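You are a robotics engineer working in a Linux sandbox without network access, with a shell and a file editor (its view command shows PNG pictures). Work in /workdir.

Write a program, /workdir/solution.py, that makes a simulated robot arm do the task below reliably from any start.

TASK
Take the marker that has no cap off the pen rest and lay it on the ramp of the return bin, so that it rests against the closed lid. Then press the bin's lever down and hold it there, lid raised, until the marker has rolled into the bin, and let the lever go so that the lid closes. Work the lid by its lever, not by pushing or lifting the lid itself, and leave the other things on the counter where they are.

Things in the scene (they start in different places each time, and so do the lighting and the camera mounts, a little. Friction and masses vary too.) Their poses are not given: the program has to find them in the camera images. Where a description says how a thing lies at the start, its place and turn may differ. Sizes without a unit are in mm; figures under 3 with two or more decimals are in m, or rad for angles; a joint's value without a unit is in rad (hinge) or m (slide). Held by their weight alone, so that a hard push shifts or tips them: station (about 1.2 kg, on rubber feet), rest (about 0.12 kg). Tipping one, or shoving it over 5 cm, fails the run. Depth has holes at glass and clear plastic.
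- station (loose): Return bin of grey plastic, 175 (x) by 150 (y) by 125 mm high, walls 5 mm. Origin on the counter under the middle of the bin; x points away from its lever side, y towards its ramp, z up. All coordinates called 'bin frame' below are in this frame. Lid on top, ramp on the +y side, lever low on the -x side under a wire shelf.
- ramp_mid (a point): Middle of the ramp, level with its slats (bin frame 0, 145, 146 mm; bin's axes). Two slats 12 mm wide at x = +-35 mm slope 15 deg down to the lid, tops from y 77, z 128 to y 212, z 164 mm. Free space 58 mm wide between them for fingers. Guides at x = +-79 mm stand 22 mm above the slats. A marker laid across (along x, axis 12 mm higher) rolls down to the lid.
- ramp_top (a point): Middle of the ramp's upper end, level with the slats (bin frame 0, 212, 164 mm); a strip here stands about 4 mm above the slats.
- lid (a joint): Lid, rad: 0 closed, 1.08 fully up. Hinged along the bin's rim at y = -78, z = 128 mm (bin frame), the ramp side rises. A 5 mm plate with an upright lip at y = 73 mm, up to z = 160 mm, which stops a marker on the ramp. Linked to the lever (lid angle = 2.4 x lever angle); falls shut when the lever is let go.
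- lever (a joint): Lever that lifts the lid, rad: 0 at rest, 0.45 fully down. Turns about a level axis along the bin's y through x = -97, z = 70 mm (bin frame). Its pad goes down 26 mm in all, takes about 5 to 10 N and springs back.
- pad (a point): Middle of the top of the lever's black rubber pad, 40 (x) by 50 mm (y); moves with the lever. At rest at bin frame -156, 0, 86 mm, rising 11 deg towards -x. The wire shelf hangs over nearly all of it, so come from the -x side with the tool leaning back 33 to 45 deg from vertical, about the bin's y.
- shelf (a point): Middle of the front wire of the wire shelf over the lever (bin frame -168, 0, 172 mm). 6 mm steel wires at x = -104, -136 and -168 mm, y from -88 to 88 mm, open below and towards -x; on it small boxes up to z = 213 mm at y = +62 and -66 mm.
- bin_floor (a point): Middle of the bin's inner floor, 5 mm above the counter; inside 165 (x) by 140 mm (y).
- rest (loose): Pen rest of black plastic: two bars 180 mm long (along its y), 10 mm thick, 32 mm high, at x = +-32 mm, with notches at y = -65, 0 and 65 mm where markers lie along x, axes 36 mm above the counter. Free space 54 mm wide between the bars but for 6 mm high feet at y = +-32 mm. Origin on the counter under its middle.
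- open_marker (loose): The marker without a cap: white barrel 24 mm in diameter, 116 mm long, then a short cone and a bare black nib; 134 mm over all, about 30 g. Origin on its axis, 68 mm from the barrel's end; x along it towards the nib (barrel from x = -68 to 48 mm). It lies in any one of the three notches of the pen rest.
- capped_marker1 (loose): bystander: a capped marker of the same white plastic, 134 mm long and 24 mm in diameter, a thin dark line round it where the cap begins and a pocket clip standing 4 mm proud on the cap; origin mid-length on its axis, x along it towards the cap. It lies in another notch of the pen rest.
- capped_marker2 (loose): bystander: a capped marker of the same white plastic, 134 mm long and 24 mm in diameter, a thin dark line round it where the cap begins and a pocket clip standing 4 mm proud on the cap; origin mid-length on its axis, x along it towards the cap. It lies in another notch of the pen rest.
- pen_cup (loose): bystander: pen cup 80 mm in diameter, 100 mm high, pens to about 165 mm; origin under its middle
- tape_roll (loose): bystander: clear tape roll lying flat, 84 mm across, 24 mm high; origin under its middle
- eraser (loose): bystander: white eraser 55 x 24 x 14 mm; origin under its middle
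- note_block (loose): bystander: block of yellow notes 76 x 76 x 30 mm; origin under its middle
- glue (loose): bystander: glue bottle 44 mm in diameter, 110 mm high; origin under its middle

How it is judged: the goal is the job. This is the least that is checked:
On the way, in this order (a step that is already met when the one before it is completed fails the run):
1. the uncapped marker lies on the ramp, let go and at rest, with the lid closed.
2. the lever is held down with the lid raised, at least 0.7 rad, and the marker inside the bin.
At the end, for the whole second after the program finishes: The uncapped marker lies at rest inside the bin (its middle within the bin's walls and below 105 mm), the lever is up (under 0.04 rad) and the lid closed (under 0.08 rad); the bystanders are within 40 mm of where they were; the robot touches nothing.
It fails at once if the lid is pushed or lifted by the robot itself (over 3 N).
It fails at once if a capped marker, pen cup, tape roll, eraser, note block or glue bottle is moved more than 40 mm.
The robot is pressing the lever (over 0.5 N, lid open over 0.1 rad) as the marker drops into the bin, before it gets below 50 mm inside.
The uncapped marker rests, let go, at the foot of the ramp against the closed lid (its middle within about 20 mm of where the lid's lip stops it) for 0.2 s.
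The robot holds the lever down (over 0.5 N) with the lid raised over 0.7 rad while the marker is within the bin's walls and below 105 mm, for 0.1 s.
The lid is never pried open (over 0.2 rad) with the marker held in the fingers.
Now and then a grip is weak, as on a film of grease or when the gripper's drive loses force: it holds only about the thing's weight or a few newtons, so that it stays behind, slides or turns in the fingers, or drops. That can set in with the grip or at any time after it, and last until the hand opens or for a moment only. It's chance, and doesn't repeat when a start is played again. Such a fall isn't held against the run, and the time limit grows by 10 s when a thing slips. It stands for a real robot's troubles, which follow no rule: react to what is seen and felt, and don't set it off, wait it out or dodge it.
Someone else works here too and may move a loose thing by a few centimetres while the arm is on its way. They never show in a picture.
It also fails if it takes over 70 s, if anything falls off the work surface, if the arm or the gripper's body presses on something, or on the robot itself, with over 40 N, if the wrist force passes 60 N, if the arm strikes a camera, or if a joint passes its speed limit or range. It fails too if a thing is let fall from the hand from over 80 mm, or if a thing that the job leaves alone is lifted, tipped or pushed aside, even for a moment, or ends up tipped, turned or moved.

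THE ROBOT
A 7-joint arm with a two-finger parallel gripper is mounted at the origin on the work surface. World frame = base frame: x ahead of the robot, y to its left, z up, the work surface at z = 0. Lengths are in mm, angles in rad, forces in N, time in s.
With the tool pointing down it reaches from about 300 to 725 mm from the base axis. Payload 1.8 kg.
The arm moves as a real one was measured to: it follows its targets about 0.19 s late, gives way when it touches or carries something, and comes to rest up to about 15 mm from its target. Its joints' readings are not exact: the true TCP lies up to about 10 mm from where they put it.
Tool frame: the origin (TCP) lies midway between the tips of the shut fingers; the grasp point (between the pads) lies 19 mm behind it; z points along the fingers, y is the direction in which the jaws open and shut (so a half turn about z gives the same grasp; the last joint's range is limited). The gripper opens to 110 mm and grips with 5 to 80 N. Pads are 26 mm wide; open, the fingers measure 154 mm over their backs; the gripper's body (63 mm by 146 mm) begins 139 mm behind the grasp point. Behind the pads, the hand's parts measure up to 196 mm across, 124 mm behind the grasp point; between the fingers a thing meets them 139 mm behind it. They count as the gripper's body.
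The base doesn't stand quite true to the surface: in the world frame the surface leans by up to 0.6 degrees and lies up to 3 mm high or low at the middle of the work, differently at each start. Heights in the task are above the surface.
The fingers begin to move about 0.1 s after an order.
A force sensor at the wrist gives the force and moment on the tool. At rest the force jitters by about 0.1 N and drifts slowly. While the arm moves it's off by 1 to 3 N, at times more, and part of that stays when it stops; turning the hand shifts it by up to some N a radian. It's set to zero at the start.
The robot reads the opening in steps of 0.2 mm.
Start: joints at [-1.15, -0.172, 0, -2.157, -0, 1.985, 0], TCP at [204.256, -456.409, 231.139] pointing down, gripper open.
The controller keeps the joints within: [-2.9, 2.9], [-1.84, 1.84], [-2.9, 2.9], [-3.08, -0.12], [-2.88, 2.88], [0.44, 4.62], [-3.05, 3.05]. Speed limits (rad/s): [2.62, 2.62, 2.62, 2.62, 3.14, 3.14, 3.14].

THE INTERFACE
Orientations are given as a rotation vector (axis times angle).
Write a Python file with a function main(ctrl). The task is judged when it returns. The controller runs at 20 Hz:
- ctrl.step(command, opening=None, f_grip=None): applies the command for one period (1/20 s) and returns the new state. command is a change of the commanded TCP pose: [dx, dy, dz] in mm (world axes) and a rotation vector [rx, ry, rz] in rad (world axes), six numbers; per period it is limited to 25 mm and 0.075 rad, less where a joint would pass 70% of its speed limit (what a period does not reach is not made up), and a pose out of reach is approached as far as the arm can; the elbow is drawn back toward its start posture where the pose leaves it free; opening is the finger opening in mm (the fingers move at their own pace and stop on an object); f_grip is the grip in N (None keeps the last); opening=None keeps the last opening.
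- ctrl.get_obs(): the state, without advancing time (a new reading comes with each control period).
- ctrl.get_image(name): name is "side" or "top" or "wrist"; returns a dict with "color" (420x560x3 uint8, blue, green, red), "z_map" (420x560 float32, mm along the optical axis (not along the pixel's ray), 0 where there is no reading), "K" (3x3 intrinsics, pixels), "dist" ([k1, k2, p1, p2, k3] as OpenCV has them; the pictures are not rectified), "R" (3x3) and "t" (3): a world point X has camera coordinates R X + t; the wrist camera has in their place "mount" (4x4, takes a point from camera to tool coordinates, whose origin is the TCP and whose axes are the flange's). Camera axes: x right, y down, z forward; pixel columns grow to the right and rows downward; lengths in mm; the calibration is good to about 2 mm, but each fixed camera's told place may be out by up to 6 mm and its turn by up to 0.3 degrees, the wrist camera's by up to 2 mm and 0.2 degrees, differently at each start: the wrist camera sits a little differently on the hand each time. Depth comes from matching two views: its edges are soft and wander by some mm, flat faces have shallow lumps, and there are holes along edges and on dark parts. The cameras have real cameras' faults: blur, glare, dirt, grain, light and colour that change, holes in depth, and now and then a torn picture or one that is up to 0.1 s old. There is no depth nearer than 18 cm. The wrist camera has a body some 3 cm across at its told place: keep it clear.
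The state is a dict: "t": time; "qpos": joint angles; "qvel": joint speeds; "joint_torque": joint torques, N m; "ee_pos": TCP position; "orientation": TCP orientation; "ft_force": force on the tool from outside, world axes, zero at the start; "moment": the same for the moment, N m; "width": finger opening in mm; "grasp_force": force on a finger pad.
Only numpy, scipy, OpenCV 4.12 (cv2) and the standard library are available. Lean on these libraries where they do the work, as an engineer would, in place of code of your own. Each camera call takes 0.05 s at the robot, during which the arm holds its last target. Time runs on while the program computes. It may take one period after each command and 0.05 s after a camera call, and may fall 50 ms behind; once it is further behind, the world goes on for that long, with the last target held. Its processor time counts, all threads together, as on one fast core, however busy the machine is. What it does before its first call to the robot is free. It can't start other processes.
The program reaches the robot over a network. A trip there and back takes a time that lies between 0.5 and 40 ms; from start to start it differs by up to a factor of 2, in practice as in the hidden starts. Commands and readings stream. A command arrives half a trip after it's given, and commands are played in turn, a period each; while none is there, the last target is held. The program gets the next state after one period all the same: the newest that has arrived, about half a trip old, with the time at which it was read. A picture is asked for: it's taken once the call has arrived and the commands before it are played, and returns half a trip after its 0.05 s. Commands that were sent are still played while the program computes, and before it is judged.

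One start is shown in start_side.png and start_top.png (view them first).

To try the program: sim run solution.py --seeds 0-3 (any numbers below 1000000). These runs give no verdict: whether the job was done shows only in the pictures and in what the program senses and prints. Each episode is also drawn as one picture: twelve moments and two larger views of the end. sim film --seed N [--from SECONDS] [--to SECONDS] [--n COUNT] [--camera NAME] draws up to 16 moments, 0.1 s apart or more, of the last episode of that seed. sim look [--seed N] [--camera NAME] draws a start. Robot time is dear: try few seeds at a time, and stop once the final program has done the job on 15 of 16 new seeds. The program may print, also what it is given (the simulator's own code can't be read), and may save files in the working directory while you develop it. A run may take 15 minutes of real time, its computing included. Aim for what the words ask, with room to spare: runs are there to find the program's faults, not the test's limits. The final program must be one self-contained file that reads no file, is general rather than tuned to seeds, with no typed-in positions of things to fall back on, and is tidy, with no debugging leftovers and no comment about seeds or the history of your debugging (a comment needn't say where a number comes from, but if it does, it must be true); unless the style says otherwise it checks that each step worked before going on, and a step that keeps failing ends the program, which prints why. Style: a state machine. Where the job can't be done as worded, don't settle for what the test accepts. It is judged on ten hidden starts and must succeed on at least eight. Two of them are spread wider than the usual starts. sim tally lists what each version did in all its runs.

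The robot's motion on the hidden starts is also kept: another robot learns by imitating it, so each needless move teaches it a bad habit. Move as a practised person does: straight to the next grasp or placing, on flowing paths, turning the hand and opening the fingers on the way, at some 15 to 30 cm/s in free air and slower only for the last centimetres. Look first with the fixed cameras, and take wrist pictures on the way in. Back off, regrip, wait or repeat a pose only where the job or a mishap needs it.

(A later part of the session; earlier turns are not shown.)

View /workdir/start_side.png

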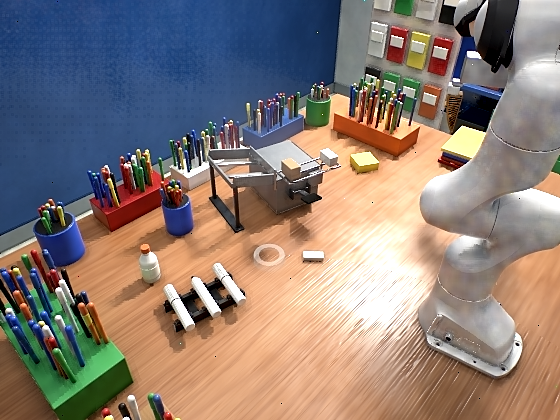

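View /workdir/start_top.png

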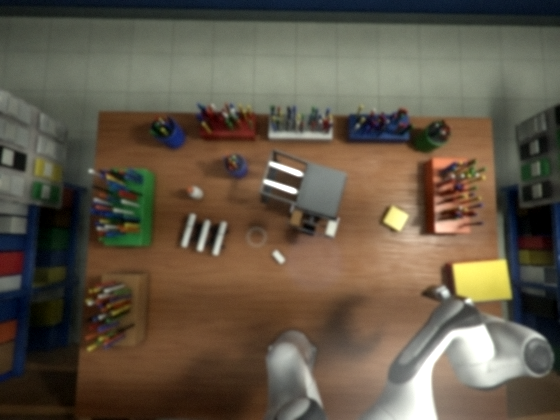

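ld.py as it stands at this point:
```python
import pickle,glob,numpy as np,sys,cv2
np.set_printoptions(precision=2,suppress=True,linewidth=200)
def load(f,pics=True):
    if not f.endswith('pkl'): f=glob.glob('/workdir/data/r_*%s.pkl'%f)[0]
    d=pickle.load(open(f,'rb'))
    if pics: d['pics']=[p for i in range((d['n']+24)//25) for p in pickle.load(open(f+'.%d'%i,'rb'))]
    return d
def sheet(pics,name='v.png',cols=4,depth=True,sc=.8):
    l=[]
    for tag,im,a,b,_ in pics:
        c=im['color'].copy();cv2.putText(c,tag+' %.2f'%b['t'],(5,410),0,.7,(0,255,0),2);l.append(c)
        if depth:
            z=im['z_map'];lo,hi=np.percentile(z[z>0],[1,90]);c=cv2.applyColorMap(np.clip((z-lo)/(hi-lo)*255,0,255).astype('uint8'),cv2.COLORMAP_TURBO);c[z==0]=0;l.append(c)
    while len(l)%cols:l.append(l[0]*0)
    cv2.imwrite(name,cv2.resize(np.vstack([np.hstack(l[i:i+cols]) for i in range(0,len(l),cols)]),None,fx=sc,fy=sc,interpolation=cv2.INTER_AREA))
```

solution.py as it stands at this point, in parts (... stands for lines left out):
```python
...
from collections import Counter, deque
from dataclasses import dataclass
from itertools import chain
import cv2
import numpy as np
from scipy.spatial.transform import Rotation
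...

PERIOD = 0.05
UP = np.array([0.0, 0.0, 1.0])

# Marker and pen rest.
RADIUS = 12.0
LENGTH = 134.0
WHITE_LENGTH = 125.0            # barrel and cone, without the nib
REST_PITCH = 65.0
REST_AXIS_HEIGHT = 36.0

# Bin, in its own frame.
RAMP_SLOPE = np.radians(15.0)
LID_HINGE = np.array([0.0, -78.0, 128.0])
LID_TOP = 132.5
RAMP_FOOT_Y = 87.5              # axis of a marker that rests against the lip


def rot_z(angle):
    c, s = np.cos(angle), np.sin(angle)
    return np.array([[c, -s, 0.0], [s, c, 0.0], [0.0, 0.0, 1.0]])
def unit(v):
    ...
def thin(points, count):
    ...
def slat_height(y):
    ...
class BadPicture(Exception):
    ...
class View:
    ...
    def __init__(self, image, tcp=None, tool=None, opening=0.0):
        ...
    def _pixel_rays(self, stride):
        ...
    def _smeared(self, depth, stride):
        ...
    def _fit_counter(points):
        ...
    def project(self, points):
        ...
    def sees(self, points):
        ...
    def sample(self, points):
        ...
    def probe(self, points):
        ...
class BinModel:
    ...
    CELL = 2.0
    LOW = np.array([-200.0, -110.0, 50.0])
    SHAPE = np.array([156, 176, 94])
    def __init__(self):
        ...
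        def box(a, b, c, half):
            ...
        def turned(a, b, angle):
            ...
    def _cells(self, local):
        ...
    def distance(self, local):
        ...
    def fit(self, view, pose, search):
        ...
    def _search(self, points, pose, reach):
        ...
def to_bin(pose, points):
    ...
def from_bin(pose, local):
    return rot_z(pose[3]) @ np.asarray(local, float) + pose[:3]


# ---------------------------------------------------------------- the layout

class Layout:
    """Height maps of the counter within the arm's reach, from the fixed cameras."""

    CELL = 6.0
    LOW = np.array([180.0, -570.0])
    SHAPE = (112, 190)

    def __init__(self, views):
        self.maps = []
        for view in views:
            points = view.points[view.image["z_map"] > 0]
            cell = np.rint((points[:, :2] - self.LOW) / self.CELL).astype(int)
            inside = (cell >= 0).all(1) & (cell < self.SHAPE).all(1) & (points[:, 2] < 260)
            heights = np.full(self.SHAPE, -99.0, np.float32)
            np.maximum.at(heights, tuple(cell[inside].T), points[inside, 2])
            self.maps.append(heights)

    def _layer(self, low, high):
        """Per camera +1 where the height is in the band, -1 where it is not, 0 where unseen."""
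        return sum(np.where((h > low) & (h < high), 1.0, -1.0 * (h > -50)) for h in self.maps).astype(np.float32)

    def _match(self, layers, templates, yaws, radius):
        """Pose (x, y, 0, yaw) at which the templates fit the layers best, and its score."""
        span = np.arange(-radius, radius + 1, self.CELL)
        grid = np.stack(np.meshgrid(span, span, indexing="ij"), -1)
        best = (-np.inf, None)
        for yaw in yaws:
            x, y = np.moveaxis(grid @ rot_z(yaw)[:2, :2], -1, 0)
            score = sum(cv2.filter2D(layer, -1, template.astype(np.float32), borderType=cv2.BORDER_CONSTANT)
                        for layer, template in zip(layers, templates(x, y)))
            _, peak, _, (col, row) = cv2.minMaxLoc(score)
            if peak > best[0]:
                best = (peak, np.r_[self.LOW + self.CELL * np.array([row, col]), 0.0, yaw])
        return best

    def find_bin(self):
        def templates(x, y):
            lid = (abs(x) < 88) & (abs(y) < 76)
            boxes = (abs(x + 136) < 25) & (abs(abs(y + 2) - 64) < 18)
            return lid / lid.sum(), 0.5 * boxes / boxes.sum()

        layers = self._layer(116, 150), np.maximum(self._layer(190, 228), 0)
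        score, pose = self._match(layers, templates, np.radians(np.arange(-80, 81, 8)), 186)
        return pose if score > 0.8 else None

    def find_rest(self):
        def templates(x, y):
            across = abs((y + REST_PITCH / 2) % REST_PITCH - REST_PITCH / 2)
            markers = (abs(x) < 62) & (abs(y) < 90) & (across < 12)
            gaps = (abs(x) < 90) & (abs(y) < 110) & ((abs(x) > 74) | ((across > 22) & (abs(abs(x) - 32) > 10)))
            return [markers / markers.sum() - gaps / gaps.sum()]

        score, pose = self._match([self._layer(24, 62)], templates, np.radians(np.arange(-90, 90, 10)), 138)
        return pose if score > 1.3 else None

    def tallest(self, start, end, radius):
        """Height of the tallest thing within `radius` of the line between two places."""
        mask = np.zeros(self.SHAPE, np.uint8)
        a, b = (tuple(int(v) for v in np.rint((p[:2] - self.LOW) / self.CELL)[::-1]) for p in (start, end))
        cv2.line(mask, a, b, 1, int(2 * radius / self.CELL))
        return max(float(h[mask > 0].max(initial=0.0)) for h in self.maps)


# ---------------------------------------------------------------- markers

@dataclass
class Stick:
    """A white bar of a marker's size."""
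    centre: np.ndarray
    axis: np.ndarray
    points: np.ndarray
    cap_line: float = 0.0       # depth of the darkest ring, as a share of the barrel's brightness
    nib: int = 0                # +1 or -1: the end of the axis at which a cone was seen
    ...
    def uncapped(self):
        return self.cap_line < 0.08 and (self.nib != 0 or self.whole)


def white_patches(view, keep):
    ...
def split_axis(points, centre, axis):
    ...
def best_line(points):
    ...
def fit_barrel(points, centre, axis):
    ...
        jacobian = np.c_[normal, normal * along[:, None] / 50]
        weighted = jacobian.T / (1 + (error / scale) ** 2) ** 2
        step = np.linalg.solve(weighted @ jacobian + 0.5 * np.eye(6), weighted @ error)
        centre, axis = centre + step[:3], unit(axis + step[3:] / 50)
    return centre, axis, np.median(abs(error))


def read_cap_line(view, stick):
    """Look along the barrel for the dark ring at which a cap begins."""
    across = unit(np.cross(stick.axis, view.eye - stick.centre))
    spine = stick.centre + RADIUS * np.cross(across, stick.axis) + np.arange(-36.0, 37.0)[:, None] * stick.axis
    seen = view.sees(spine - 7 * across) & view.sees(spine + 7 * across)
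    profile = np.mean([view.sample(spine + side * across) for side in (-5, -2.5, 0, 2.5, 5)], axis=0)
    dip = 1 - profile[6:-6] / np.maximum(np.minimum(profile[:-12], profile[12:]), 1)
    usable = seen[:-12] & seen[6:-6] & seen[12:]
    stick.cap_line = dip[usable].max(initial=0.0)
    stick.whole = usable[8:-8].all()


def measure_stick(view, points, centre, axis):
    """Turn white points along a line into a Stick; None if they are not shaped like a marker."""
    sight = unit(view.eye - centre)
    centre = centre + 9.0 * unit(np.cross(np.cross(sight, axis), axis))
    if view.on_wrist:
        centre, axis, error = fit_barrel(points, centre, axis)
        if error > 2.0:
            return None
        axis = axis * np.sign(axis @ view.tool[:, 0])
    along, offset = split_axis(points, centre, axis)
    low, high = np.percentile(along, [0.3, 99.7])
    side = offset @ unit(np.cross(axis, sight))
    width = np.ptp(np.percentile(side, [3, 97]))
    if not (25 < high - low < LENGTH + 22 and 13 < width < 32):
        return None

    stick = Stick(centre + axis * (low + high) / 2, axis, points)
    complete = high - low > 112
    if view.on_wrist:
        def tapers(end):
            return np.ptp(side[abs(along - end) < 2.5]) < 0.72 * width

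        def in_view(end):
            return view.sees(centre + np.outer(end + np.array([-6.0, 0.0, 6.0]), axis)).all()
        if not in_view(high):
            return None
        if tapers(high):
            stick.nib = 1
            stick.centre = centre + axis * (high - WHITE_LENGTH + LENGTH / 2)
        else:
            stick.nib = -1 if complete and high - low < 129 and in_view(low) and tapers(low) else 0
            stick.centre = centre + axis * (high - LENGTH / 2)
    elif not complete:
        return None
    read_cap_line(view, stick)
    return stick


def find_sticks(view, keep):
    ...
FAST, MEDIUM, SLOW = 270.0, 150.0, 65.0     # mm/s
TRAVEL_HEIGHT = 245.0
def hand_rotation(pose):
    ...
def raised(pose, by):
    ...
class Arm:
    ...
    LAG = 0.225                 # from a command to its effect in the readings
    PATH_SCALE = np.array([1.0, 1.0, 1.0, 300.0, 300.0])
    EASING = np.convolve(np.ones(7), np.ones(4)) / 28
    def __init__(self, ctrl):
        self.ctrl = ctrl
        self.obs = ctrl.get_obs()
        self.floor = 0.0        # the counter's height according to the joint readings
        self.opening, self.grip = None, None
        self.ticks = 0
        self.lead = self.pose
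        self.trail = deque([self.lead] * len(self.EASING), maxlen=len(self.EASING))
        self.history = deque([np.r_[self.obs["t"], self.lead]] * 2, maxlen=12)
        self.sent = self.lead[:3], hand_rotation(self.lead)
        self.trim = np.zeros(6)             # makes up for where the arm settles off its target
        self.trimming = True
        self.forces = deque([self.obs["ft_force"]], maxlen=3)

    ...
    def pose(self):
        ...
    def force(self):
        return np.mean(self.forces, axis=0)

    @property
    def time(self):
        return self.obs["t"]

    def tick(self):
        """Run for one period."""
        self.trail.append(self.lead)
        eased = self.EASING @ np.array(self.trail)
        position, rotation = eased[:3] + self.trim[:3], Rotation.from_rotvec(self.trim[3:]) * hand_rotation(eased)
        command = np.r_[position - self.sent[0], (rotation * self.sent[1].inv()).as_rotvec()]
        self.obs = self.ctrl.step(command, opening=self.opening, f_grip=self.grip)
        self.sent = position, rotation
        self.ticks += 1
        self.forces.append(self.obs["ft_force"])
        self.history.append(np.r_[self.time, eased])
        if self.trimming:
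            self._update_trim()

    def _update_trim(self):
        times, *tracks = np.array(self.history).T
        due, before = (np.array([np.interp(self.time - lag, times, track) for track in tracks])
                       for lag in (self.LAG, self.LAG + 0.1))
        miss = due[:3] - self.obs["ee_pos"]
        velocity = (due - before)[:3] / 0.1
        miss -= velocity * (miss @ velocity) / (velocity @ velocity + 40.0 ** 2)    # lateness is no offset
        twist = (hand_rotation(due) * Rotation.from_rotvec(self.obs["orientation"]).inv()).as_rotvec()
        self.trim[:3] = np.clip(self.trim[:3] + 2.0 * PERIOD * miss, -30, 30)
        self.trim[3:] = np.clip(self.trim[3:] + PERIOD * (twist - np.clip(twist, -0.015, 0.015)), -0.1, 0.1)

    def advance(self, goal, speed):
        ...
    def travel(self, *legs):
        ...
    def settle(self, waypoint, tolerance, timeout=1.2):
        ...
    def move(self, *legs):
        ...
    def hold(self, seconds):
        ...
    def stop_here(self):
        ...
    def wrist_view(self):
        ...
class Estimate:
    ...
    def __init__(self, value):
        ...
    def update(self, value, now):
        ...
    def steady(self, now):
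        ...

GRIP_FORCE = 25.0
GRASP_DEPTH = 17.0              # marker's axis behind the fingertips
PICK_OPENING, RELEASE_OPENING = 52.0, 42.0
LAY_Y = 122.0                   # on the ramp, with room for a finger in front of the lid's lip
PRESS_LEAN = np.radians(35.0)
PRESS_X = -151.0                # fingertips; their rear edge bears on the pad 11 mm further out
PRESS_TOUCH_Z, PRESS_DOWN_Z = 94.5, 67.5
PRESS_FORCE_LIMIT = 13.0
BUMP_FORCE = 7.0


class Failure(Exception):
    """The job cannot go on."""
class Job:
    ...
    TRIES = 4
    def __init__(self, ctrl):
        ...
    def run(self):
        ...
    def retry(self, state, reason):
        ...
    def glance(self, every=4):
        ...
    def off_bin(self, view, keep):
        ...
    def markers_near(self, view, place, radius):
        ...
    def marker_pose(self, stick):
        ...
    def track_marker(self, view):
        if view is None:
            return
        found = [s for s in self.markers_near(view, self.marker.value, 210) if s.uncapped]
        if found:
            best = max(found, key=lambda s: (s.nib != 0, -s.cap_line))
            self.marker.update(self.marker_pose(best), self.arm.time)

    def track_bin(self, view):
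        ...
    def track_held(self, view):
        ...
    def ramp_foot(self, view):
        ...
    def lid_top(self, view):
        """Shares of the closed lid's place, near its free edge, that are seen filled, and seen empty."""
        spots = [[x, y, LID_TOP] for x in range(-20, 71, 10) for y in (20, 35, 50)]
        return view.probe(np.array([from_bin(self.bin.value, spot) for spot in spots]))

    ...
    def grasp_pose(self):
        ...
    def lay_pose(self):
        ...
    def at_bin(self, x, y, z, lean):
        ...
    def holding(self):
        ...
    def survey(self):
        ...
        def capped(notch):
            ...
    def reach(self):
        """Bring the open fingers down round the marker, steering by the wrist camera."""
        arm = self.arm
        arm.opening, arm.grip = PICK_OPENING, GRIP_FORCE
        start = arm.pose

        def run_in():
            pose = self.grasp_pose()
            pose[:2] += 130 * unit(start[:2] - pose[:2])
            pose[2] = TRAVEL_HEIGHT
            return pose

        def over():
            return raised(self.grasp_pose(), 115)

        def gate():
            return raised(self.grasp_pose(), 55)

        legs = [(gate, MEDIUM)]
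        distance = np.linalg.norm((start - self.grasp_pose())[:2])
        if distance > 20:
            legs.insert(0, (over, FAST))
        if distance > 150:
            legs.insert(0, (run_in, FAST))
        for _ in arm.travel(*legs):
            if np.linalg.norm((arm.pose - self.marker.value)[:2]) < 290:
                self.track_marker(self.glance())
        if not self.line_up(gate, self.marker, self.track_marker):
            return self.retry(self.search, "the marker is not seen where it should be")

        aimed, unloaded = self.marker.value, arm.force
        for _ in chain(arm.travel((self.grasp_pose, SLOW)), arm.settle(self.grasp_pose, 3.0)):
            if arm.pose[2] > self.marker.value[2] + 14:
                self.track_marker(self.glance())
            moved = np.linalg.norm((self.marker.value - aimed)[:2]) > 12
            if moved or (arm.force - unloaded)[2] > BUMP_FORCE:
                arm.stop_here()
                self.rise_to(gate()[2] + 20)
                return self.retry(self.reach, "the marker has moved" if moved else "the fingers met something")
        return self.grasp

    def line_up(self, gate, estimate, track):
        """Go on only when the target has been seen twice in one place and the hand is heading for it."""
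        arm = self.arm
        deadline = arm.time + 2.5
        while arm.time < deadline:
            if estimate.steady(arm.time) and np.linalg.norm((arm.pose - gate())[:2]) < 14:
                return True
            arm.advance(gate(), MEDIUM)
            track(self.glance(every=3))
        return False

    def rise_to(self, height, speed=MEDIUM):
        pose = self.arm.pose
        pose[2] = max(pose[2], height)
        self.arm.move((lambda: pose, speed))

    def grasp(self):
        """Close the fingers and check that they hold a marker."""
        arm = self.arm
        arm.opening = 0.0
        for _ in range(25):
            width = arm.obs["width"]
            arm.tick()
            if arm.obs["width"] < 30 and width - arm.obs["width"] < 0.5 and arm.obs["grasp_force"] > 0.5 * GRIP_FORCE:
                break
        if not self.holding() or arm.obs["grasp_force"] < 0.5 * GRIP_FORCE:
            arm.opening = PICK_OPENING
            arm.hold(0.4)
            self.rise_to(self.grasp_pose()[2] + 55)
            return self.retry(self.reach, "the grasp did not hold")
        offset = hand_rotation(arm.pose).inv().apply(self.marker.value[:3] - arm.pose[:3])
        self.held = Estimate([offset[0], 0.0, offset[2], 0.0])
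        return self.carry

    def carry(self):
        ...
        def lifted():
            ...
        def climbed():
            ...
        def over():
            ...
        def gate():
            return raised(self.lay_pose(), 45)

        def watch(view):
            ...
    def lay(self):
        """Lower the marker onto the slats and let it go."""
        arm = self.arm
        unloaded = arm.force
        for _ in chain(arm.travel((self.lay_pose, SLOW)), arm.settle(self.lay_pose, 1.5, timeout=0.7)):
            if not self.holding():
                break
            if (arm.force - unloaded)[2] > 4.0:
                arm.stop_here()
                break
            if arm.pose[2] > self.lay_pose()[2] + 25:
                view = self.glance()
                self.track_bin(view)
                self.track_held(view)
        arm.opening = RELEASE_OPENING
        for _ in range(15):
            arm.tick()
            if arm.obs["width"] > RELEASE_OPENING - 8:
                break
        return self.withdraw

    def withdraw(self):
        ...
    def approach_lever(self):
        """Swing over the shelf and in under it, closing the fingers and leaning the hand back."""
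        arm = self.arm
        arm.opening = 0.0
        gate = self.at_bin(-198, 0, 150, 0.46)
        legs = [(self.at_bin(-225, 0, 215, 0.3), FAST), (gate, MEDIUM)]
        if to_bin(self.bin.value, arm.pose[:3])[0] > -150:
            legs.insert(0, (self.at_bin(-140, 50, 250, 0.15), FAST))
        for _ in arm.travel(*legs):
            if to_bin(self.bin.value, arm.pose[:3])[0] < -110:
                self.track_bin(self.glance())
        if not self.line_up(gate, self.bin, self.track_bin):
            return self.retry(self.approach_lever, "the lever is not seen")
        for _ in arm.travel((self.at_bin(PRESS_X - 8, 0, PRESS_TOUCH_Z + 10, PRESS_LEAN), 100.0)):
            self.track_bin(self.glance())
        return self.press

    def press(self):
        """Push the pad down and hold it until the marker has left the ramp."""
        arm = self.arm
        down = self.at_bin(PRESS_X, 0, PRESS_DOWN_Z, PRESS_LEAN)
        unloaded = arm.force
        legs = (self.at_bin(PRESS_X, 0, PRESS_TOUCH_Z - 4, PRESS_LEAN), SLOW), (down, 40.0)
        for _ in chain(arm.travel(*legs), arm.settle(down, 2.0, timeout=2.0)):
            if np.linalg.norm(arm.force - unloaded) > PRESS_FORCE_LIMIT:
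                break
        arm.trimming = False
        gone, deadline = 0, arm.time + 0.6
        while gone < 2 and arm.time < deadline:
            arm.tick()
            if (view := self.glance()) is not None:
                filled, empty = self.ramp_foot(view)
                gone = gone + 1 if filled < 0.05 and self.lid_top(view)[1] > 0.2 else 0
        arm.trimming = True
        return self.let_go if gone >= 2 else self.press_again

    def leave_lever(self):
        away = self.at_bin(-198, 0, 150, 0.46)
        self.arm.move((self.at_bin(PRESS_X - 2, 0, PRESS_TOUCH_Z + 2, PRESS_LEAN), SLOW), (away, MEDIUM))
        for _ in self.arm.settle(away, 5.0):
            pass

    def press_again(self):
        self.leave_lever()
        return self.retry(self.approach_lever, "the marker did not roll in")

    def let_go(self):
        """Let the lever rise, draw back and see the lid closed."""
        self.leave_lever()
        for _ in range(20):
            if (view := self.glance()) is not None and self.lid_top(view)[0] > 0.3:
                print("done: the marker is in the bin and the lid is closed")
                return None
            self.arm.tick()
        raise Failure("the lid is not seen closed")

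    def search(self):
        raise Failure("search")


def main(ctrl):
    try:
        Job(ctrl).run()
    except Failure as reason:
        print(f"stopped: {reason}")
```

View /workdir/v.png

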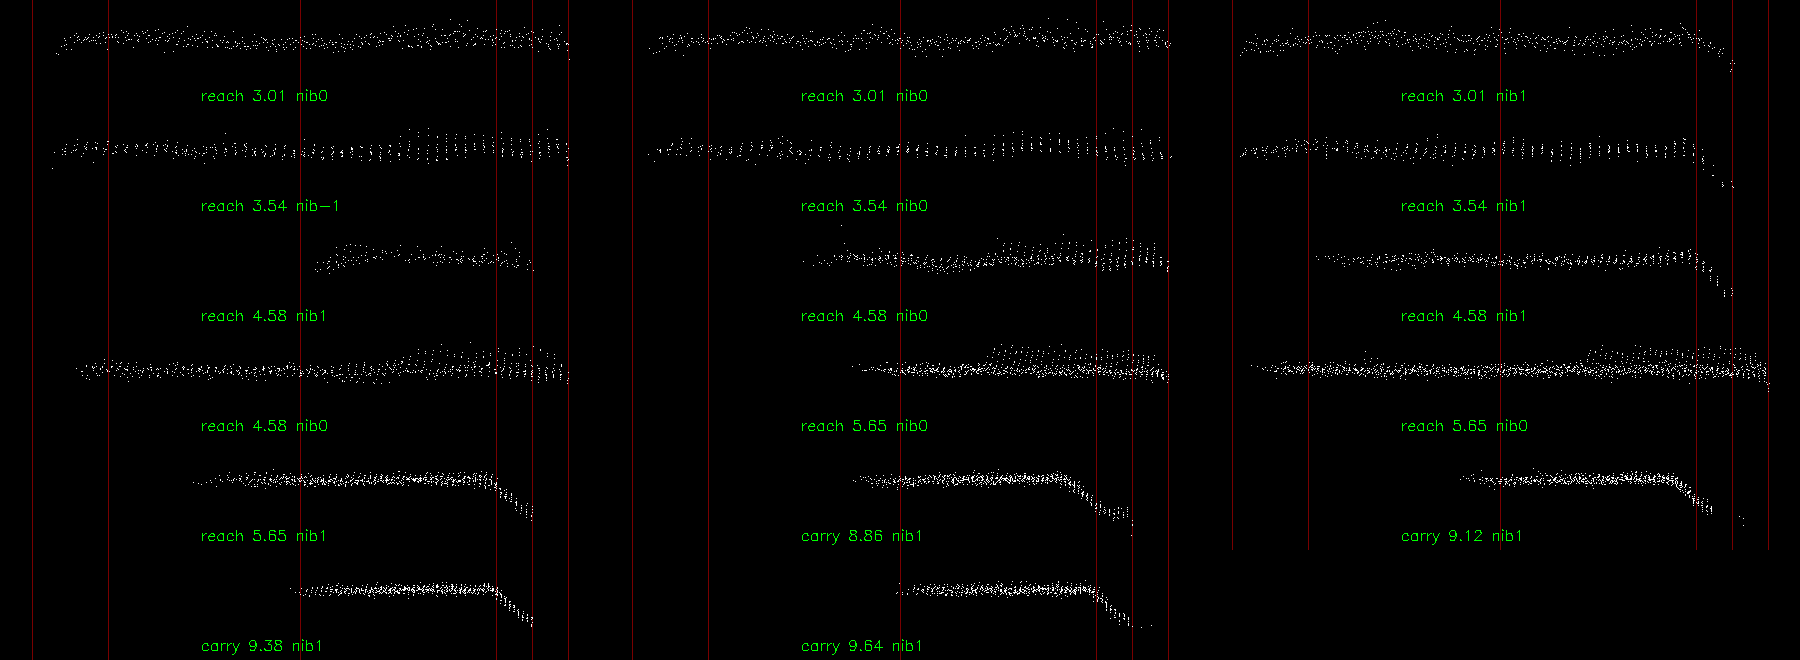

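```bash
cd /workdir; python3 - <<'E'
s=open('p1.py').read()
a=s.index("    stick = Stick(centre + axis * (low + high) / 2");b=s.index("    read_cap_line(view, stick)\n    return stick")
s=s[:a]+'''    stick = Stick(centre + axis * (low + high) / 2, axis)
    if view.on_wrist:
        # The end beyond the fingers is the one to measure from; the other is mostly hidden.
        radius = np.linalg.norm(offset, axis=1)
        last = along > high - 3
        cone = (along > high - 20) & (radius > 6.5) & (radius < 10.5)
        if not view.sees(centre + np.outer(high + np.array([-6.0, 0.0, 6.0]), axis)).all():
            return None
        stick.nib = np.ptp(side[last]) < 0.75 * width and np.median(radius[last]) < 9 and cone.sum() >= 3
        if stick.nib:
            shoulder = np.median(along[cone] - (RADIUS - radius[cone]) / CONE_SLOPE)
            stick.centre = centre + axis * (shoulder - SHOULDER)
        else:
            stick.centre = centre + axis * (high - LENGTH / 2)
    elif high - low < 105:
        return None
'''+s[b:]
s=s.replace("WHITE_LENGTH = 125.0            # barrel and cone, without the nib\n","SHOULDER = 49.0                 # from the marker's middle to where its cone begins\nCONE_SLOPE = 0.72\n")
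s=s.replace("    points: np.ndarray\n","").replace("    nib: int = 0                # +1 or -1: the end of the axis at which a cone was seen","    nib: bool = False           # a cone was seen at the end to which the axis points").replace("(self.nib != 0 or self.whole)","(self.nib or self.whole)")
s=s.replace("LID_HINGE = np.array([0.0, -78.0, 128.0])\n","")
open('p1.py','w').write(s)

s=open('p2.py').read()
s=s.replace("(s.nib != 0, -s.cap_line)","(s.nib, -s.cap_line)")
s=s.replace("""        self.trimming = True
        self.forces""","""        self.trimming = True
        self.miss = np.zeros(3)             # how far the hand is off its path
        self.forces""")
s=s.replace("position, rotation = eased[:3] + self.trim[:3], Rotation.from_rotvec(self.trim[3:]) * hand_rotation(eased)",
"position = eased[:3] + self.trim[:3] + 0.5 * self.miss\n        rotation = Rotation.from_rotvec(self.trim[3:]) * hand_rotation(eased)")
s=s.replace("        twist = (hand","        self.miss += 0.6 * (miss - self.miss)\n        twist = (hand").replace("2.0 * PERIOD * miss","3.2 * PERIOD * miss")
a=s.index("    def line_up");b=s.index("    def rise_to")
s=s[:a]+'''    def line_up(self, gate, estimate, track):
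        """Go on only when the target has been seen twice in one place and the hand is on its path."""
        arm = self.arm
        deadline = arm.time + 2.5
        while arm.time < deadline:
            if estimate.steady(arm.time) and np.linalg.norm(arm.miss[:2]) < 9:
                return True
            arm.advance(gate(), MEDIUM)
            track(self.glance(every=3))
        return False

'''+s[b:]
s=s.replace("arm.settle(self.grasp_pose, 3.0)","arm.settle(self.grasp_pose, 6.0)").replace("return raised(self.grasp_pose(), 55)","return raised(self.grasp_pose(), 40)")
s=s.replace("return raised(self.lay_pose(), 45)","return raised(self.lay_pose(), 35)").replace("arm.settle(self.lay_pose, 1.5, timeout=0.7)","arm.settle(self.lay_pose, 2.5, timeout=0.9)")
s=s.replace("if arm.obs[\"width\"] < 30 and width - arm.obs[\"width\"] < 0.5 and arm","if arm.obs[\"width\"] < 30 and width - arm.obs[\"width\"] < 2.0 and arm")
s=s.replace("(self.at_bin(-225, 0, 215, 0.3), FAST), (gate, MEDIUM)]","(self.at_bin(-218, 0, 212, 0.3), FAST), (gate, 200.0)]").replace("PRESS_LEAN), 100.0)","PRESS_LEAN), MEDIUM)")
s=s.replace("PRESS_TOUCH_Z, PRESS_DOWN_Z = 94.5, 67.5","PRESS_TOUCH_Z, PRESS_DOWN_Z = 93.0, 66.0")
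a=s.index("    def press(self)");b=s.index("    def leave_lever")
s=s[:a]+'''    def press(self):
        """Push the pad down and hold it until the marker has left the ramp."""
        arm = self.arm
        down = self.at_bin(PRESS_X, 0, PRESS_DOWN_Z, PRESS_LEAN)
        unloaded = arm.force
        legs = (self.at_bin(PRESS_X, 0, PRESS_TOUCH_Z - 2, PRESS_LEAN), SLOW), (down, 45.0)
        for _ in arm.travel(*legs):
            arm.trimming = arm.pose[2] > PRESS_TOUCH_Z + 2      # the rubber pad holds the fingertips sideways
            if np.linalg.norm(arm.force - unloaded) > PRESS_FORCE_LIMIT:
                break

        arm.trimming = False
        gone, deadline = 0, arm.time + 3.5
        while gone < 2 and arm.time < deadline:
            short = arm.pose[2] - down()[2]
            if np.linalg.norm(arm.force - unloaded) > PRESS_FORCE_LIMIT:
                arm.lead = raised(arm.lead, 0.5)
            elif short > 2 and arm.still():
                arm.lead = raised(arm.lead, -0.5)
            arm.tick()
            if short < 5 and (view := self.glance()) is not None:
                filled, empty = self.ramp_foot(view)
                gone = gone + 1 if filled < 0.04 < empty and self.lid_top(view)[1] > 0.05 else 0
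        return self.let_go if gone >= 2 else self.press_again

'''+s[b:]
s=s.replace('''        self.arm.move((self.at_bin(PRESS_X - 2, 0, PRESS_TOUCH_Z + 2, PRESS_LEAN), SLOW), (away, MEDIUM))
        for _ in self.arm.settle(away, 5.0):
            pass
''','''        self.arm.move((self.at_bin(PRESS_X - 2, 0, PRESS_TOUCH_Z + 4, PRESS_LEAN), SLOW), (away, MEDIUM))
        self.arm.trimming = True
        self.arm.hold(0.5)
''')
s=s.replace('''    def tick(self):''','''    def still(self):
        return np.abs(self.obs["qvel"]).max() < 0.05

    def tick(self):''')
s=s.replace("for x in range(-20, 71, 10) for y in (20, 35, 50)]","for x in range(-40, 51, 6) for y in (30, 40, 50)]").replace("self.lid_top(view)[0] > 0.3","self.lid_top(view)[0] > 0.2")
a=s.index("    def search(self)");b=s.index("def main")
s=s[:a]+'''    def search(self):
        """Find the marker again after a mishap: first under the hand, then with the fixed cameras."""
        arm = self.arm
        arm.opening = PICK_OPENING
        here = arm.pose
        here[2], here[4] = max(here[2], 130.0, self.layout.tallest(here, here, 60) + 30), 0.0
        arm.move((lambda: here, MEDIUM))
        arm.hold(0.4)
        for place in chain([None], self.lookouts()):
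            if place is not None:
                self.rise_to(TRAVEL_HEIGHT - 30, FAST)
                arm.move((lambda: place, FAST))
                arm.hold(0.4)
            for _ in range(2):
                if (view := self.glance(every=0)) is None:
                    continue
                self.track_bin(view)
                if self.ramp_foot(view)[0] > 0.15:
                    return self.approach_lever
                if found := [s for s in self.markers_near(view, arm.pose, 450) if s.uncapped]:
                    self.marker = Estimate(self.marker_pose(max(found, key=lambda s: (s.nib, -s.cap_line))))
                    return self.reach
        raise Failure("the marker cannot be found")

    def lookouts(self):
        """Poses from which to look for the marker, the likeliest first."""
        def above(point):
            bearing = np.arctan2(point[1], point[0])
            distance = np.clip(np.linalg.norm(point[:2]) - 50, 330, 640)
            return np.r_[rot_z(bearing)[:2, 0] * distance, TRAVEL_HEIGHT + 20, bearing, 0.0]

        for name in ("side", "top"):
            try:
                view = View(self.ctrl.get_image(name))
            except BadPicture:
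                continue
            for stick in self.markers_near(view, np.zeros(2), 760):
                if stick.uncapped and stick.centre[0] > 150:
                    yield above(stick.centre)
        yield above(self.marker.value)
        for spot in ([0, 145, 0], [-200, 150, 0], [-200, -150, 0]):
            yield above(from_bin(self.bin.value, spot))


'''+s[b:]
open('p2.py','w').write(s)
E
cat > b.sh <<'E'
cat p1.py p2.py > solution.py; cat solution.py rec.py $1 > dev.py
E
cat > sm.py <<'E'
from ld import *
from solution import to_bin
for f in sys.argv[1:]:
    d=load(f,False);L=d['log'];print(f)
    def B(l): return to_bin(l['bin'],l['o']['ee_pos']-[0,0,l['floor']])
    g=[l for l in L if l['st']=='grasp'];m=[e for e in d['ev'] if e[1]=='marker' and g and e[0]<g[0]['o']['t']]
    if g: print('  grasp err',(g[2]['o']['ee_pos']-[0,0,g[2]['floor']]-m[-1][2][:3]).round(1),'nmeas',len(m),'Fmax',np.max([l['o']['ft_force']-g[0]['o']['ft_force'] for l in g],0).round(1),end='')
    c=[l for l in L if l['st'] in('carry','lay')]
    if c: print('  min grip %.1f'%min(l['o']['grasp_force'] for l in c[:-5]),'held x',np.array([e[2][0] for e in d['ev'] if e[1]=='held']).round(1),'tilt',np.array([e[2][3] for e in d['ev'] if e[1]=='held'][-1:]))
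    la=[l for l in L if l['st']=='lay']
    if la: print('  lay x at h<25',np.array([B(l)[0] for l in la if B(l)[2]<160][::2]).round(1),'end',B(la[-1]).round(1))
    p=[l for l in L if l['st']=='press']
    if p:
        F=np.array([l['o']['ft_force']-p[0]['o']['ft_force'] for l in p]);i=np.argmax(F[:,2]>2.5);print('  touch',B(p[i]).round(1),'end',B(p[-1]).round(1),'Fmax %.1f'%np.linalg.norm(F,axis=1).max(),'Fend',F[-1].round(1),[(e[1],e[2].round(2).tolist()) for e in d['ev'] if e[1] in('ramp_foot','lid_top')])
E
sh b.sh; rm data/r_*; sim run dev.py --seeds 0-5; python3 sm.py data/r_*pkl
```

```text
seed 0: ran (45.13 s, 0.42 s of it while the program computed)
  peaks (forces smoothed over 0.04 s; joint_speed as a share of its limit): {'wrist_N': 11.52, 'joint_speed': 0.44}
  printed:
    20.5 s: the marker did not roll in
    28.2 s: the marker did not roll in
    36.1 s: the marker did not roll in
    43.8 s: the marker did not roll in
    stopped the marker did not roll in, 4 times
    survey@0.0 reach@0.0 grasp@6.4 carry@6.7 lay@9.7 withdraw@11.4 approach_lever@12.2 press@14.5 press_again@18.8 approach_lever@20.5 press@22.2 press_again@26.6 approach_lever@28.2 press@30.0 press_again@34.4 approach_lever@36.1 press@37.8 press_again@42.2 
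     /workdir/data/r_225013547.pkl bin [ 623.37 -227.65    0.25   -0.28] marker [443.84 294.09  35.83   0.13  -0.01] held [  1.78   0.81 -17.76   0.02] q4min -3.01
seed 1: ran (26.63 s, 0.54 s of it while the program computed)
  peaks (forces smoothed over 0.04 s; joint_speed as a share of its limit): {'wrist_N': 11.35, 'joint_speed': 0.7}
  printed:
    19.9 s: the marker did not roll in
    done: the marker is in the bin and the lid is closed
    survey@0.0 reach@0.0 grasp@6.4 carry@6.7 lay@9.3 withdraw@10.9 approach_lever@11.7 press@14.0 press_again@18.3 approach_lever@19.9 press@21.7 let_go@23.6 
     /workdir/data/r_224947002.pkl bin [709.49 -59.86   0.65   0.05] marker [497.94 357.33  35.67  -0.05  -0.  ] held [ -0.31  -0.48 -18.02  -0.  ] q4min -2.85
seed 2: ran (44.93 s, 0.62 s of it while the program computed)
  peaks (forces smoothed over 0.04 s; joint_speed as a share of its limit): {'wrist_N': 11.4, 'joint_speed': 0.45}; upsets: ['station was moved 19 mm at 10.3 s']
  printed:
    20.2 s: the marker did not roll in
    28.0 s: the marker did not roll in
    35.7 s: the marker did not roll in
    43.4 s: the marker did not roll in
    stopped the marker did not roll in, 4 times
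    survey@0.0 reach@0.0 grasp@6.3 carry@6.6 lay@9.4 withdraw@11.3 approach_lever@12.1 press@14.3 press_again@18.6 approach_lever@20.2 press@22.0 press_again@26.4 approach_lever@28.0 press@29.8 press_again@34.1 approach_lever@35.7 press@37.5 press_again@41.8 
     /workdir/data/r_225012175.pkl bin [ 661.58 -166.28   -0.88   -0.25] marker [451.7  272.59  35.25  -0.25  -0.01] held [  1.24   1.02 -17.85   0.02] q4min -2.96
seed 3: ran (44.73 s, 0.52 s of it while the program computed)
  peaks (forces smoothed over 0.04 s; joint_speed as a share of its limit): {'wrist_N': 12.23, 'joint_speed': 0.67}; upsets: ['station was moved 25 mm at 8.9 s']
  printed:
    20.1 s: the marker did not roll in
    27.9 s: the marker did not roll in
    35.6 s: the marker did not roll in
    43.4 s: the marker did not roll in
    stopped the marker did not roll in, 4 times
    survey@0.0 reach@0.0 grasp@6.4 carry@6.7 lay@9.4 withdraw@11.0 approach_lever@11.9 press@14.1 press_again@18.6 approach_lever@20.1 press@21.9 press_again@26.2 approach_lever@27.9 press@29.6 press_again@34.0 approach_lever@35.6 press@37.4 press_again@41.8 
     /workdir/data/r_225010589.pkl bin [ 674.2  -139.21    0.44   -0.06] marker [466.63 265.76  35.71  -0.18  -0.01] held [  1.79   0.41 -18.9    0.02] q4min -2.97
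seed 4: ran (19.06 s, 0.54 s of it while the program computed)
  peaks (forces smoothed over 0.04 s; joint_speed as a share of its limit): {'wrist_N': 12.4, 'joint_speed': 0.62}
  printed:
    done: the marker is in the bin and the lid is closed
    survey@0.0 reach@0.0 grasp@6.1 carry@6.4 lay@9.4 withdraw@11.3 approach_lever@12.2 press@14.4 let_go@16.0 
     /workdir/data/r_225007617.pkl bin [ 644.95 -254.09    0.66   -0.28] marker [447.64 268.88  35.74  -0.18  -0.01] held [  1.7    0.84 -17.61   0.02] q4min -2.89
seed 5: ran (19.82 s, 0.43 s of it while the program computed)
  peaks (forces smoothed over 0.04 s; joint_speed as a share of its limit): {'wrist_N': 9.34, 'joint_speed': 0.71}
  printed:
    done: the marker is in the bin and the lid is closed
    survey@0.0 reach@0.0 grasp@6.4 carry@6.7 lay@9.6 withdraw@11.2 approach_lever@12.1 press@14.3 let_go@16.8 
     /workdir/data/r_225065687.pkl bin [ 601.34 -113.89    0.29   -0.21] marker [387.76 380.81  35.41  -0.25  -0.  ] held [  0.54   1.13 -18.15   0.01] q4min -3.08
seed 0 drawn, picture: /workdir/pics/film_21_0.png
seed 1 drawn, picture: /workdir/pics/film_21_1.png
seed 2 drawn, picture: /workdir/pics/film_21_2.png
seed 3 drawn, picture: /workdir/pics/film_21_3.png
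seed 4 drawn, picture: /workdir/pics/film_21_4.png
seed 5 drawn, picture: /workdir/pics/film_21_5.png
6 run
data/r_224947002.pkl
  grasp err [ -0.2  -0.3 -14.9] nmeas 10 Fmax [0.  0.7 6.5]  min grip 25.0 held x [-0.5  0.  -0.6 -0.7 -0.6 -0.3 -0.2] tilt [-0.]
  lay x at h<25 [0.9 2.3 3.6 3.9 3.1 2.  1.9 2.1] end [  2.  121.9 135.8]
  touch [-164.8    2.4   92.6] end [-153.8    0.9   70.5] Fmax 13.8 Fend [-5.8  2.4  5.1] [('ramp_foot', [0.42, 0.0]), ('ramp_foot', [0.0, 0.02]), ('ramp_foot', [0.0, 0.05]), ('lid_top', [0.0, 0.21]), ('ramp_foot', [0.0, 0.0]), ('ramp_foot', [0.0, 0.02]), ('ramp_foot', [0.0, 0.02]), ('ramp_foot', [0.0, 0.02]), ('ramp_foot', [0.0, 0.05]), ('lid_top', [0.0, 0.15]), ('ramp_foot', [0.0, 0.0]), ('ramp_foot', [0.0, 0.02]), ('ramp_foot', [0.0, 0.0]), ('ramp_foot', [0.0, 0.0]), ('ramp_foot', [0.0, 0.02]), ('ramp_foot', [0.0, 0.02]), ('ramp_foot', [0.0, 0.18]), ('lid_top', [0.0, 0.04]), ('ramp_foot', [0.0, 0.2]), ('lid_top', [0.0, 0.19]), ('ramp_foot', [0.0, 0.08]), ('lid_top', [0.0, 0.19]), ('lid_top', [0.62, 0.0])]
data/r_225007617.pkl
  grasp err [ -2.    1.2 -15.3] nmeas 11 Fmax [0.3 0.  6.5]  min grip 25.0 held x [1.5 1.7 2.  1.5 1.6 1.6 1.8] tilt [0.02]
  lay x at h<25 [-0.5  0.7  1.9  2.1  1.4  0.7  1.2  1.3  1.4  1.4  1.3] end [  0.8 123.3 134.6]
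  touch [-167.8    1.    94.8] end [-155.9    1.2   64.9] Fmax 12.9 Fend [-4.4  3.3  3.2] [('ramp_foot', [0.48, 0.0]), ('ramp_foot', [0.0, 0.08]), ('lid_top', [0.0, 0.35]), ('ramp_foot', [0.0, 0.08]), ('lid_top', [0.0, 0.31]), ('lid_top', [0.73, 0.0])]
data/r_225010589.pkl
  grasp err [ -2.3   0.8 -15.9] nmeas 11 Fmax [1.  1.2 5. ]  min grip 25.0 held x [1.5 1.8 1.5 1.5 1.7 1.3 2. ] tilt [0.02]
  lay x at h<25 [ 2.4  1.   0.1 -0.9 -2.  -2.8 -3.  -2.9 -2.6] end [ -2.4 123.2 135.4]
  touch [-165.6    0.7   90. ] end [-157.1    0.8   65.3] Fmax 14.2 Fend [-5.5  1.4  3.6] [('ramp_foot', [0.45, 0.0]), ('ramp_foot', [0.0, 0.05]), ('lid_top', [0.0, 0.15]), ('ramp_foot', [0.0, 0.02]), ('ramp_foot', [0.0, 0.0]), ('ramp_foot', [0.0, 0.0]), ('ramp_foot', [0.0, 0.0]), ('ramp_foot', [0.0, 0.0]), ('ramp_foot', [0.0, 0.0]), ('ramp_foot', [0.0, 0.0]), ('ramp_foot', [0.0, 0.0]), ('ramp_foot', [0.0, 0.0]), ('ramp_foot', [0.0, 0.0]), ('ramp_foot', [0.0, 0.0]), ('ramp_foot', [0.0, 0.0]), ('ramp_foot', [0.0, 0.0]), ('ramp_foot', [0.0, 0.0]), ('ramp_foot', [0.0, 0.0]), ('ramp_foot', [0.0, 0.0]), ('ramp_foot', [0.0, 0.0]), ('ramp_foot', [0.0, 0.0]), ('ramp_foot', [0.0, 0.0]), ('ramp_foot', [0.0, 0.0]), ('ramp_foot', [0.0, 0.0]), ('ramp_foot', [0.0, 0.0]), ('ramp_foot', [0.0, 0.0]), ('ramp_foot', [0.0, 0.0]), ('ramp_foot', [0.0, 0.0]), ('ramp_foot', [0.0, 0.02]), ('ramp_foot', [0.0, 0.0]), ('ramp_foot', [0.0, 0.0]), ('ramp_foot', [0.0, 0.0]), ('ramp_foot', [0.0, 0.0]), ('ramp_foot', [0.0, 0.0]), ('ramp_foot', [0.0, 0.0]), ('ramp_foot', [0.0, 0.0]), ('ramp_foot', [0.0, 0.0]), ('ramp_foot', [0.0, 0.0]), ('ramp_foot', [0.0, 0.0]), ('ramp_foot', [0.0, 0.0]), ('ramp_foot', [0.0, 0.0]), ('ramp_foot', [0.0, 0.0]), ('ramp_foot', [0.0, 0.02]), ('ramp_foot', [0.0, 0.0]), ('ramp_foot', [0.0, 0.02]), ('ramp_foot', [0.0, 0.0]), ('ramp_foot', [0.0, 0.0]), ('ramp_foot', [0.0, 0.02]), ('ramp_foot', [0.0, 0.02]), ('ramp_foot', [0.0, 0.0]), ('ramp_foot', [0.0, 0.02]), ('ramp_foot', [0.0, 0.0]), ('ramp_foot',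 [0.0, 0.0]), ('ramp_foot', [0.0, 0.02])]
data/r_225012175.pkl
  grasp err [ -2.5  -0.1 -16.2] nmeas 10 Fmax [0.9 0.  4.3]  min grip 24.9 held x [1.4 1.2 1.4 1.  1.7 1.2 1.2] tilt [0.01]
  lay x at h<25 [-0.3  1.1  2.3  2.7  2.   1.3  1.4  1.5  1.5  1.5  1.4  1.2] end [  1.2 124.2 133.2]
  touch [-165.1    0.7   90.7] end [-164.8   -0.1   63.5] Fmax 14.5 Fend [-6.7  1.6  4.3] [('ramp_foot', [0.45, 0.0]), ('ramp_foot', [0.0, 0.08]), ('lid_top', [0.0, 0.19]), ('ramp_foot', [0.0, 0.0]), ('ramp_foot', [0.0, 0.02]), ('ramp_foot', [0.0, 0.02]), ('ramp_foot', [0.0, 0.02]), ('ramp_foot', [0.0, 0.02]), ('ramp_foot', [0.0, 0.02]), ('ramp_foot', [0.0, 0.02]), ('ramp_foot', [0.0, 0.02]), ('ramp_foot', [0.0, 0.02]), ('ramp_foot', [0.0, 0.02]), ('ramp_foot', [0.0, 0.05]), ('lid_top', [0.0, 0.25]), ('ramp_foot', [0.0, 0.0]), ('ramp_foot', [0.0, 0.0]), ('ramp_foot', [0.0, 0.0]), ('ramp_foot', [0.0, 0.0]), ('ramp_foot', [0.0, 0.0]), ('ramp_foot', [0.0, 0.0]), ('ramp_foot', [0.0, 0.0]), ('ramp_foot', [0.0, 0.0]), ('ramp_foot', [0.0, 0.0]), ('ramp_foot', [0.0, 0.0]), ('ramp_foot', [0.0, 0.0]), ('ramp_foot', [0.0, 0.0]), ('ramp_foot', [0.0, 0.05]), ('lid_top', [0.0, 0.15]), ('ramp_foot', [0.0, 0.02]), ('ramp_foot', [0.0, 0.0]), ('ramp_foot', [0.0, 0.0]), ('ramp_foot', [0.0, 0.0]), ('ramp_foot', [0.0, 0.0]), ('ramp_foot', [0.0, 0.0]), ('ramp_foot', [0.0, 0.0]), ('ramp_foot', [0.0, 0.0]), ('ramp_foot', [0.0, 0.0]), ('ramp_foot', [0.0, 0.0]), ('ramp_foot', [0.0, 0.0]), ('ramp_foot', [0.0, 0.0]), ('ramp_foot', [0.0, 0.0]), ('ramp_foot', [0.0, 0.0]), ('ramp_foot', [0.0, 0.0]), ('ramp_foot', [0.0, 0.0]), ('ramp_foot', [0.0, 0.0]), ('ramp_foot', [0.0, 0.0]), ('ramp_foot', [0.0, 0.0]), ('ramp_foot', [0.0, 0.0]), ('ramp_foot', [0.0, 0.0]), ('ramp_foot', [0.0, 0.0]), ('ramp_foot', [0.0, 0.0])]
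data/r_225013547.pkl
  grasp err [ -2.9   0.4 -15.6] nmeas 11 Fmax [0.2 0.1 6.2]  min grip 25.0 held x [2.  1.4 1.8 1.6 1.2 1.8 1.8] tilt [0.02]
  lay x at h<25 [-1.1  0.3  1.6  2.1  1.3  0.2 -0.2  0.3  0.5  0.5] end [  0.5 122.9 135. ]
  touch [-165.2    1.6   92.2] end [-164.9   -1.1   61. ] Fmax 12.9 Fend [-5.5  1.7  2.2] [('ramp_foot', [0.48, 0.0]), ('ramp_foot', [0.0, 0.0]), ('ramp_foot', [0.0, 0.0]), ('ramp_foot', [0.0, 0.0]), ('ramp_foot', [0.0, 0.0]), ('ramp_foot', [0.0, 0.0]), ('ramp_foot', [0.0, 0.0]), ('ramp_foot', [0.0, 0.0]), ('ramp_foot', [0.0, 0.0]), ('ramp_foot', [0.0, 0.0]), ('ramp_foot', [0.0, 0.0]), ('ramp_foot', [0.0, 0.0]), ('ramp_foot', [0.0, 0.0]), ('ramp_foot', [0.0, 0.0]), ('ramp_foot', [0.0, 0.0]), ('ramp_foot', [0.0, 0.0]), ('ramp_foot', [0.0, 0.0]), ('ramp_foot', [0.0, 0.0]), ('ramp_foot', [0.0, 0.0]), ('ramp_foot', [0.0, 0.0]), ('ramp_foot', [0.0, 0.0]), ('ramp_foot', [0.0, 0.0]), ('ramp_foot', [0.0, 0.0]), ('ramp_foot', [0.0, 0.0]), ('ramp_foot', [0.0, 0.0]), ('ramp_foot', [0.0, 0.0]), ('ramp_foot', [0.0, 0.0]), ('ramp_foot', [0.0, 0.0]), ('ramp_foot', [0.0, 0.0]), ('ramp_foot', [0.0, 0.0]), ('ramp_foot', [0.0, 0.0]), ('ramp_foot', [0.0, 0.0]), ('ramp_foot', [0.0, 0.0]), ('ramp_foot', [0.0, 0.0]), ('ramp_foot', [0.0, 0.0]), ('ramp_foot', [0.0, 0.0]), ('ramp_foot', [0.0, 0.0]), ('ramp_foot', [0.0, 0.0]), ('ramp_foot', [0.0, 0.0]), ('ramp_foot', [0.0, 0.0]), ('ramp_foot', [0.0, 0.0]), ('ramp_foot', [0.0, 0.0]), ('ramp_foot', [0.0, 0.0]), ('ramp_foot', [0.0, 0.0]), ('ramp_foot', [0.0, 0.0]), ('ramp_foot', [0.0, 0.0]), ('ramp_foot', [0.0, 0.0]), ('ramp_foot', [0.0, 0.0]), ('ramp_foot', [0.0, 0.0])]
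data/r_225065687.pkl
  grasp err [ -2.    1.1 -15.4] nmeas 10 Fmax [0.1 0.  6.7]  min grip 25.0 held x [ 0.8  0.6  0.6 -0.2  0.2  0.7  0.6] tilt [0.]
  lay x at h<25 [ 0.4  1.5  2.5  2.6  1.7  0.5 -0.   0.5] end [  0.7 122.5 135.5]
  touch [-169.2   -2.6   89.3] end [-153.8   -0.7   68.9] Fmax 11.9 Fend [-6.2 -0.8  3.2] [('ramp_foot', [0.4, 0.0]), ('ramp_foot', [0.0, 0.08]), ('lid_top', [0.0, 0.1]), ('ramp_foot', [0.0, 0.08]), ('lid_top', [0.0, 0.15]), ('lid_top', [0.48, 0.0])]
```

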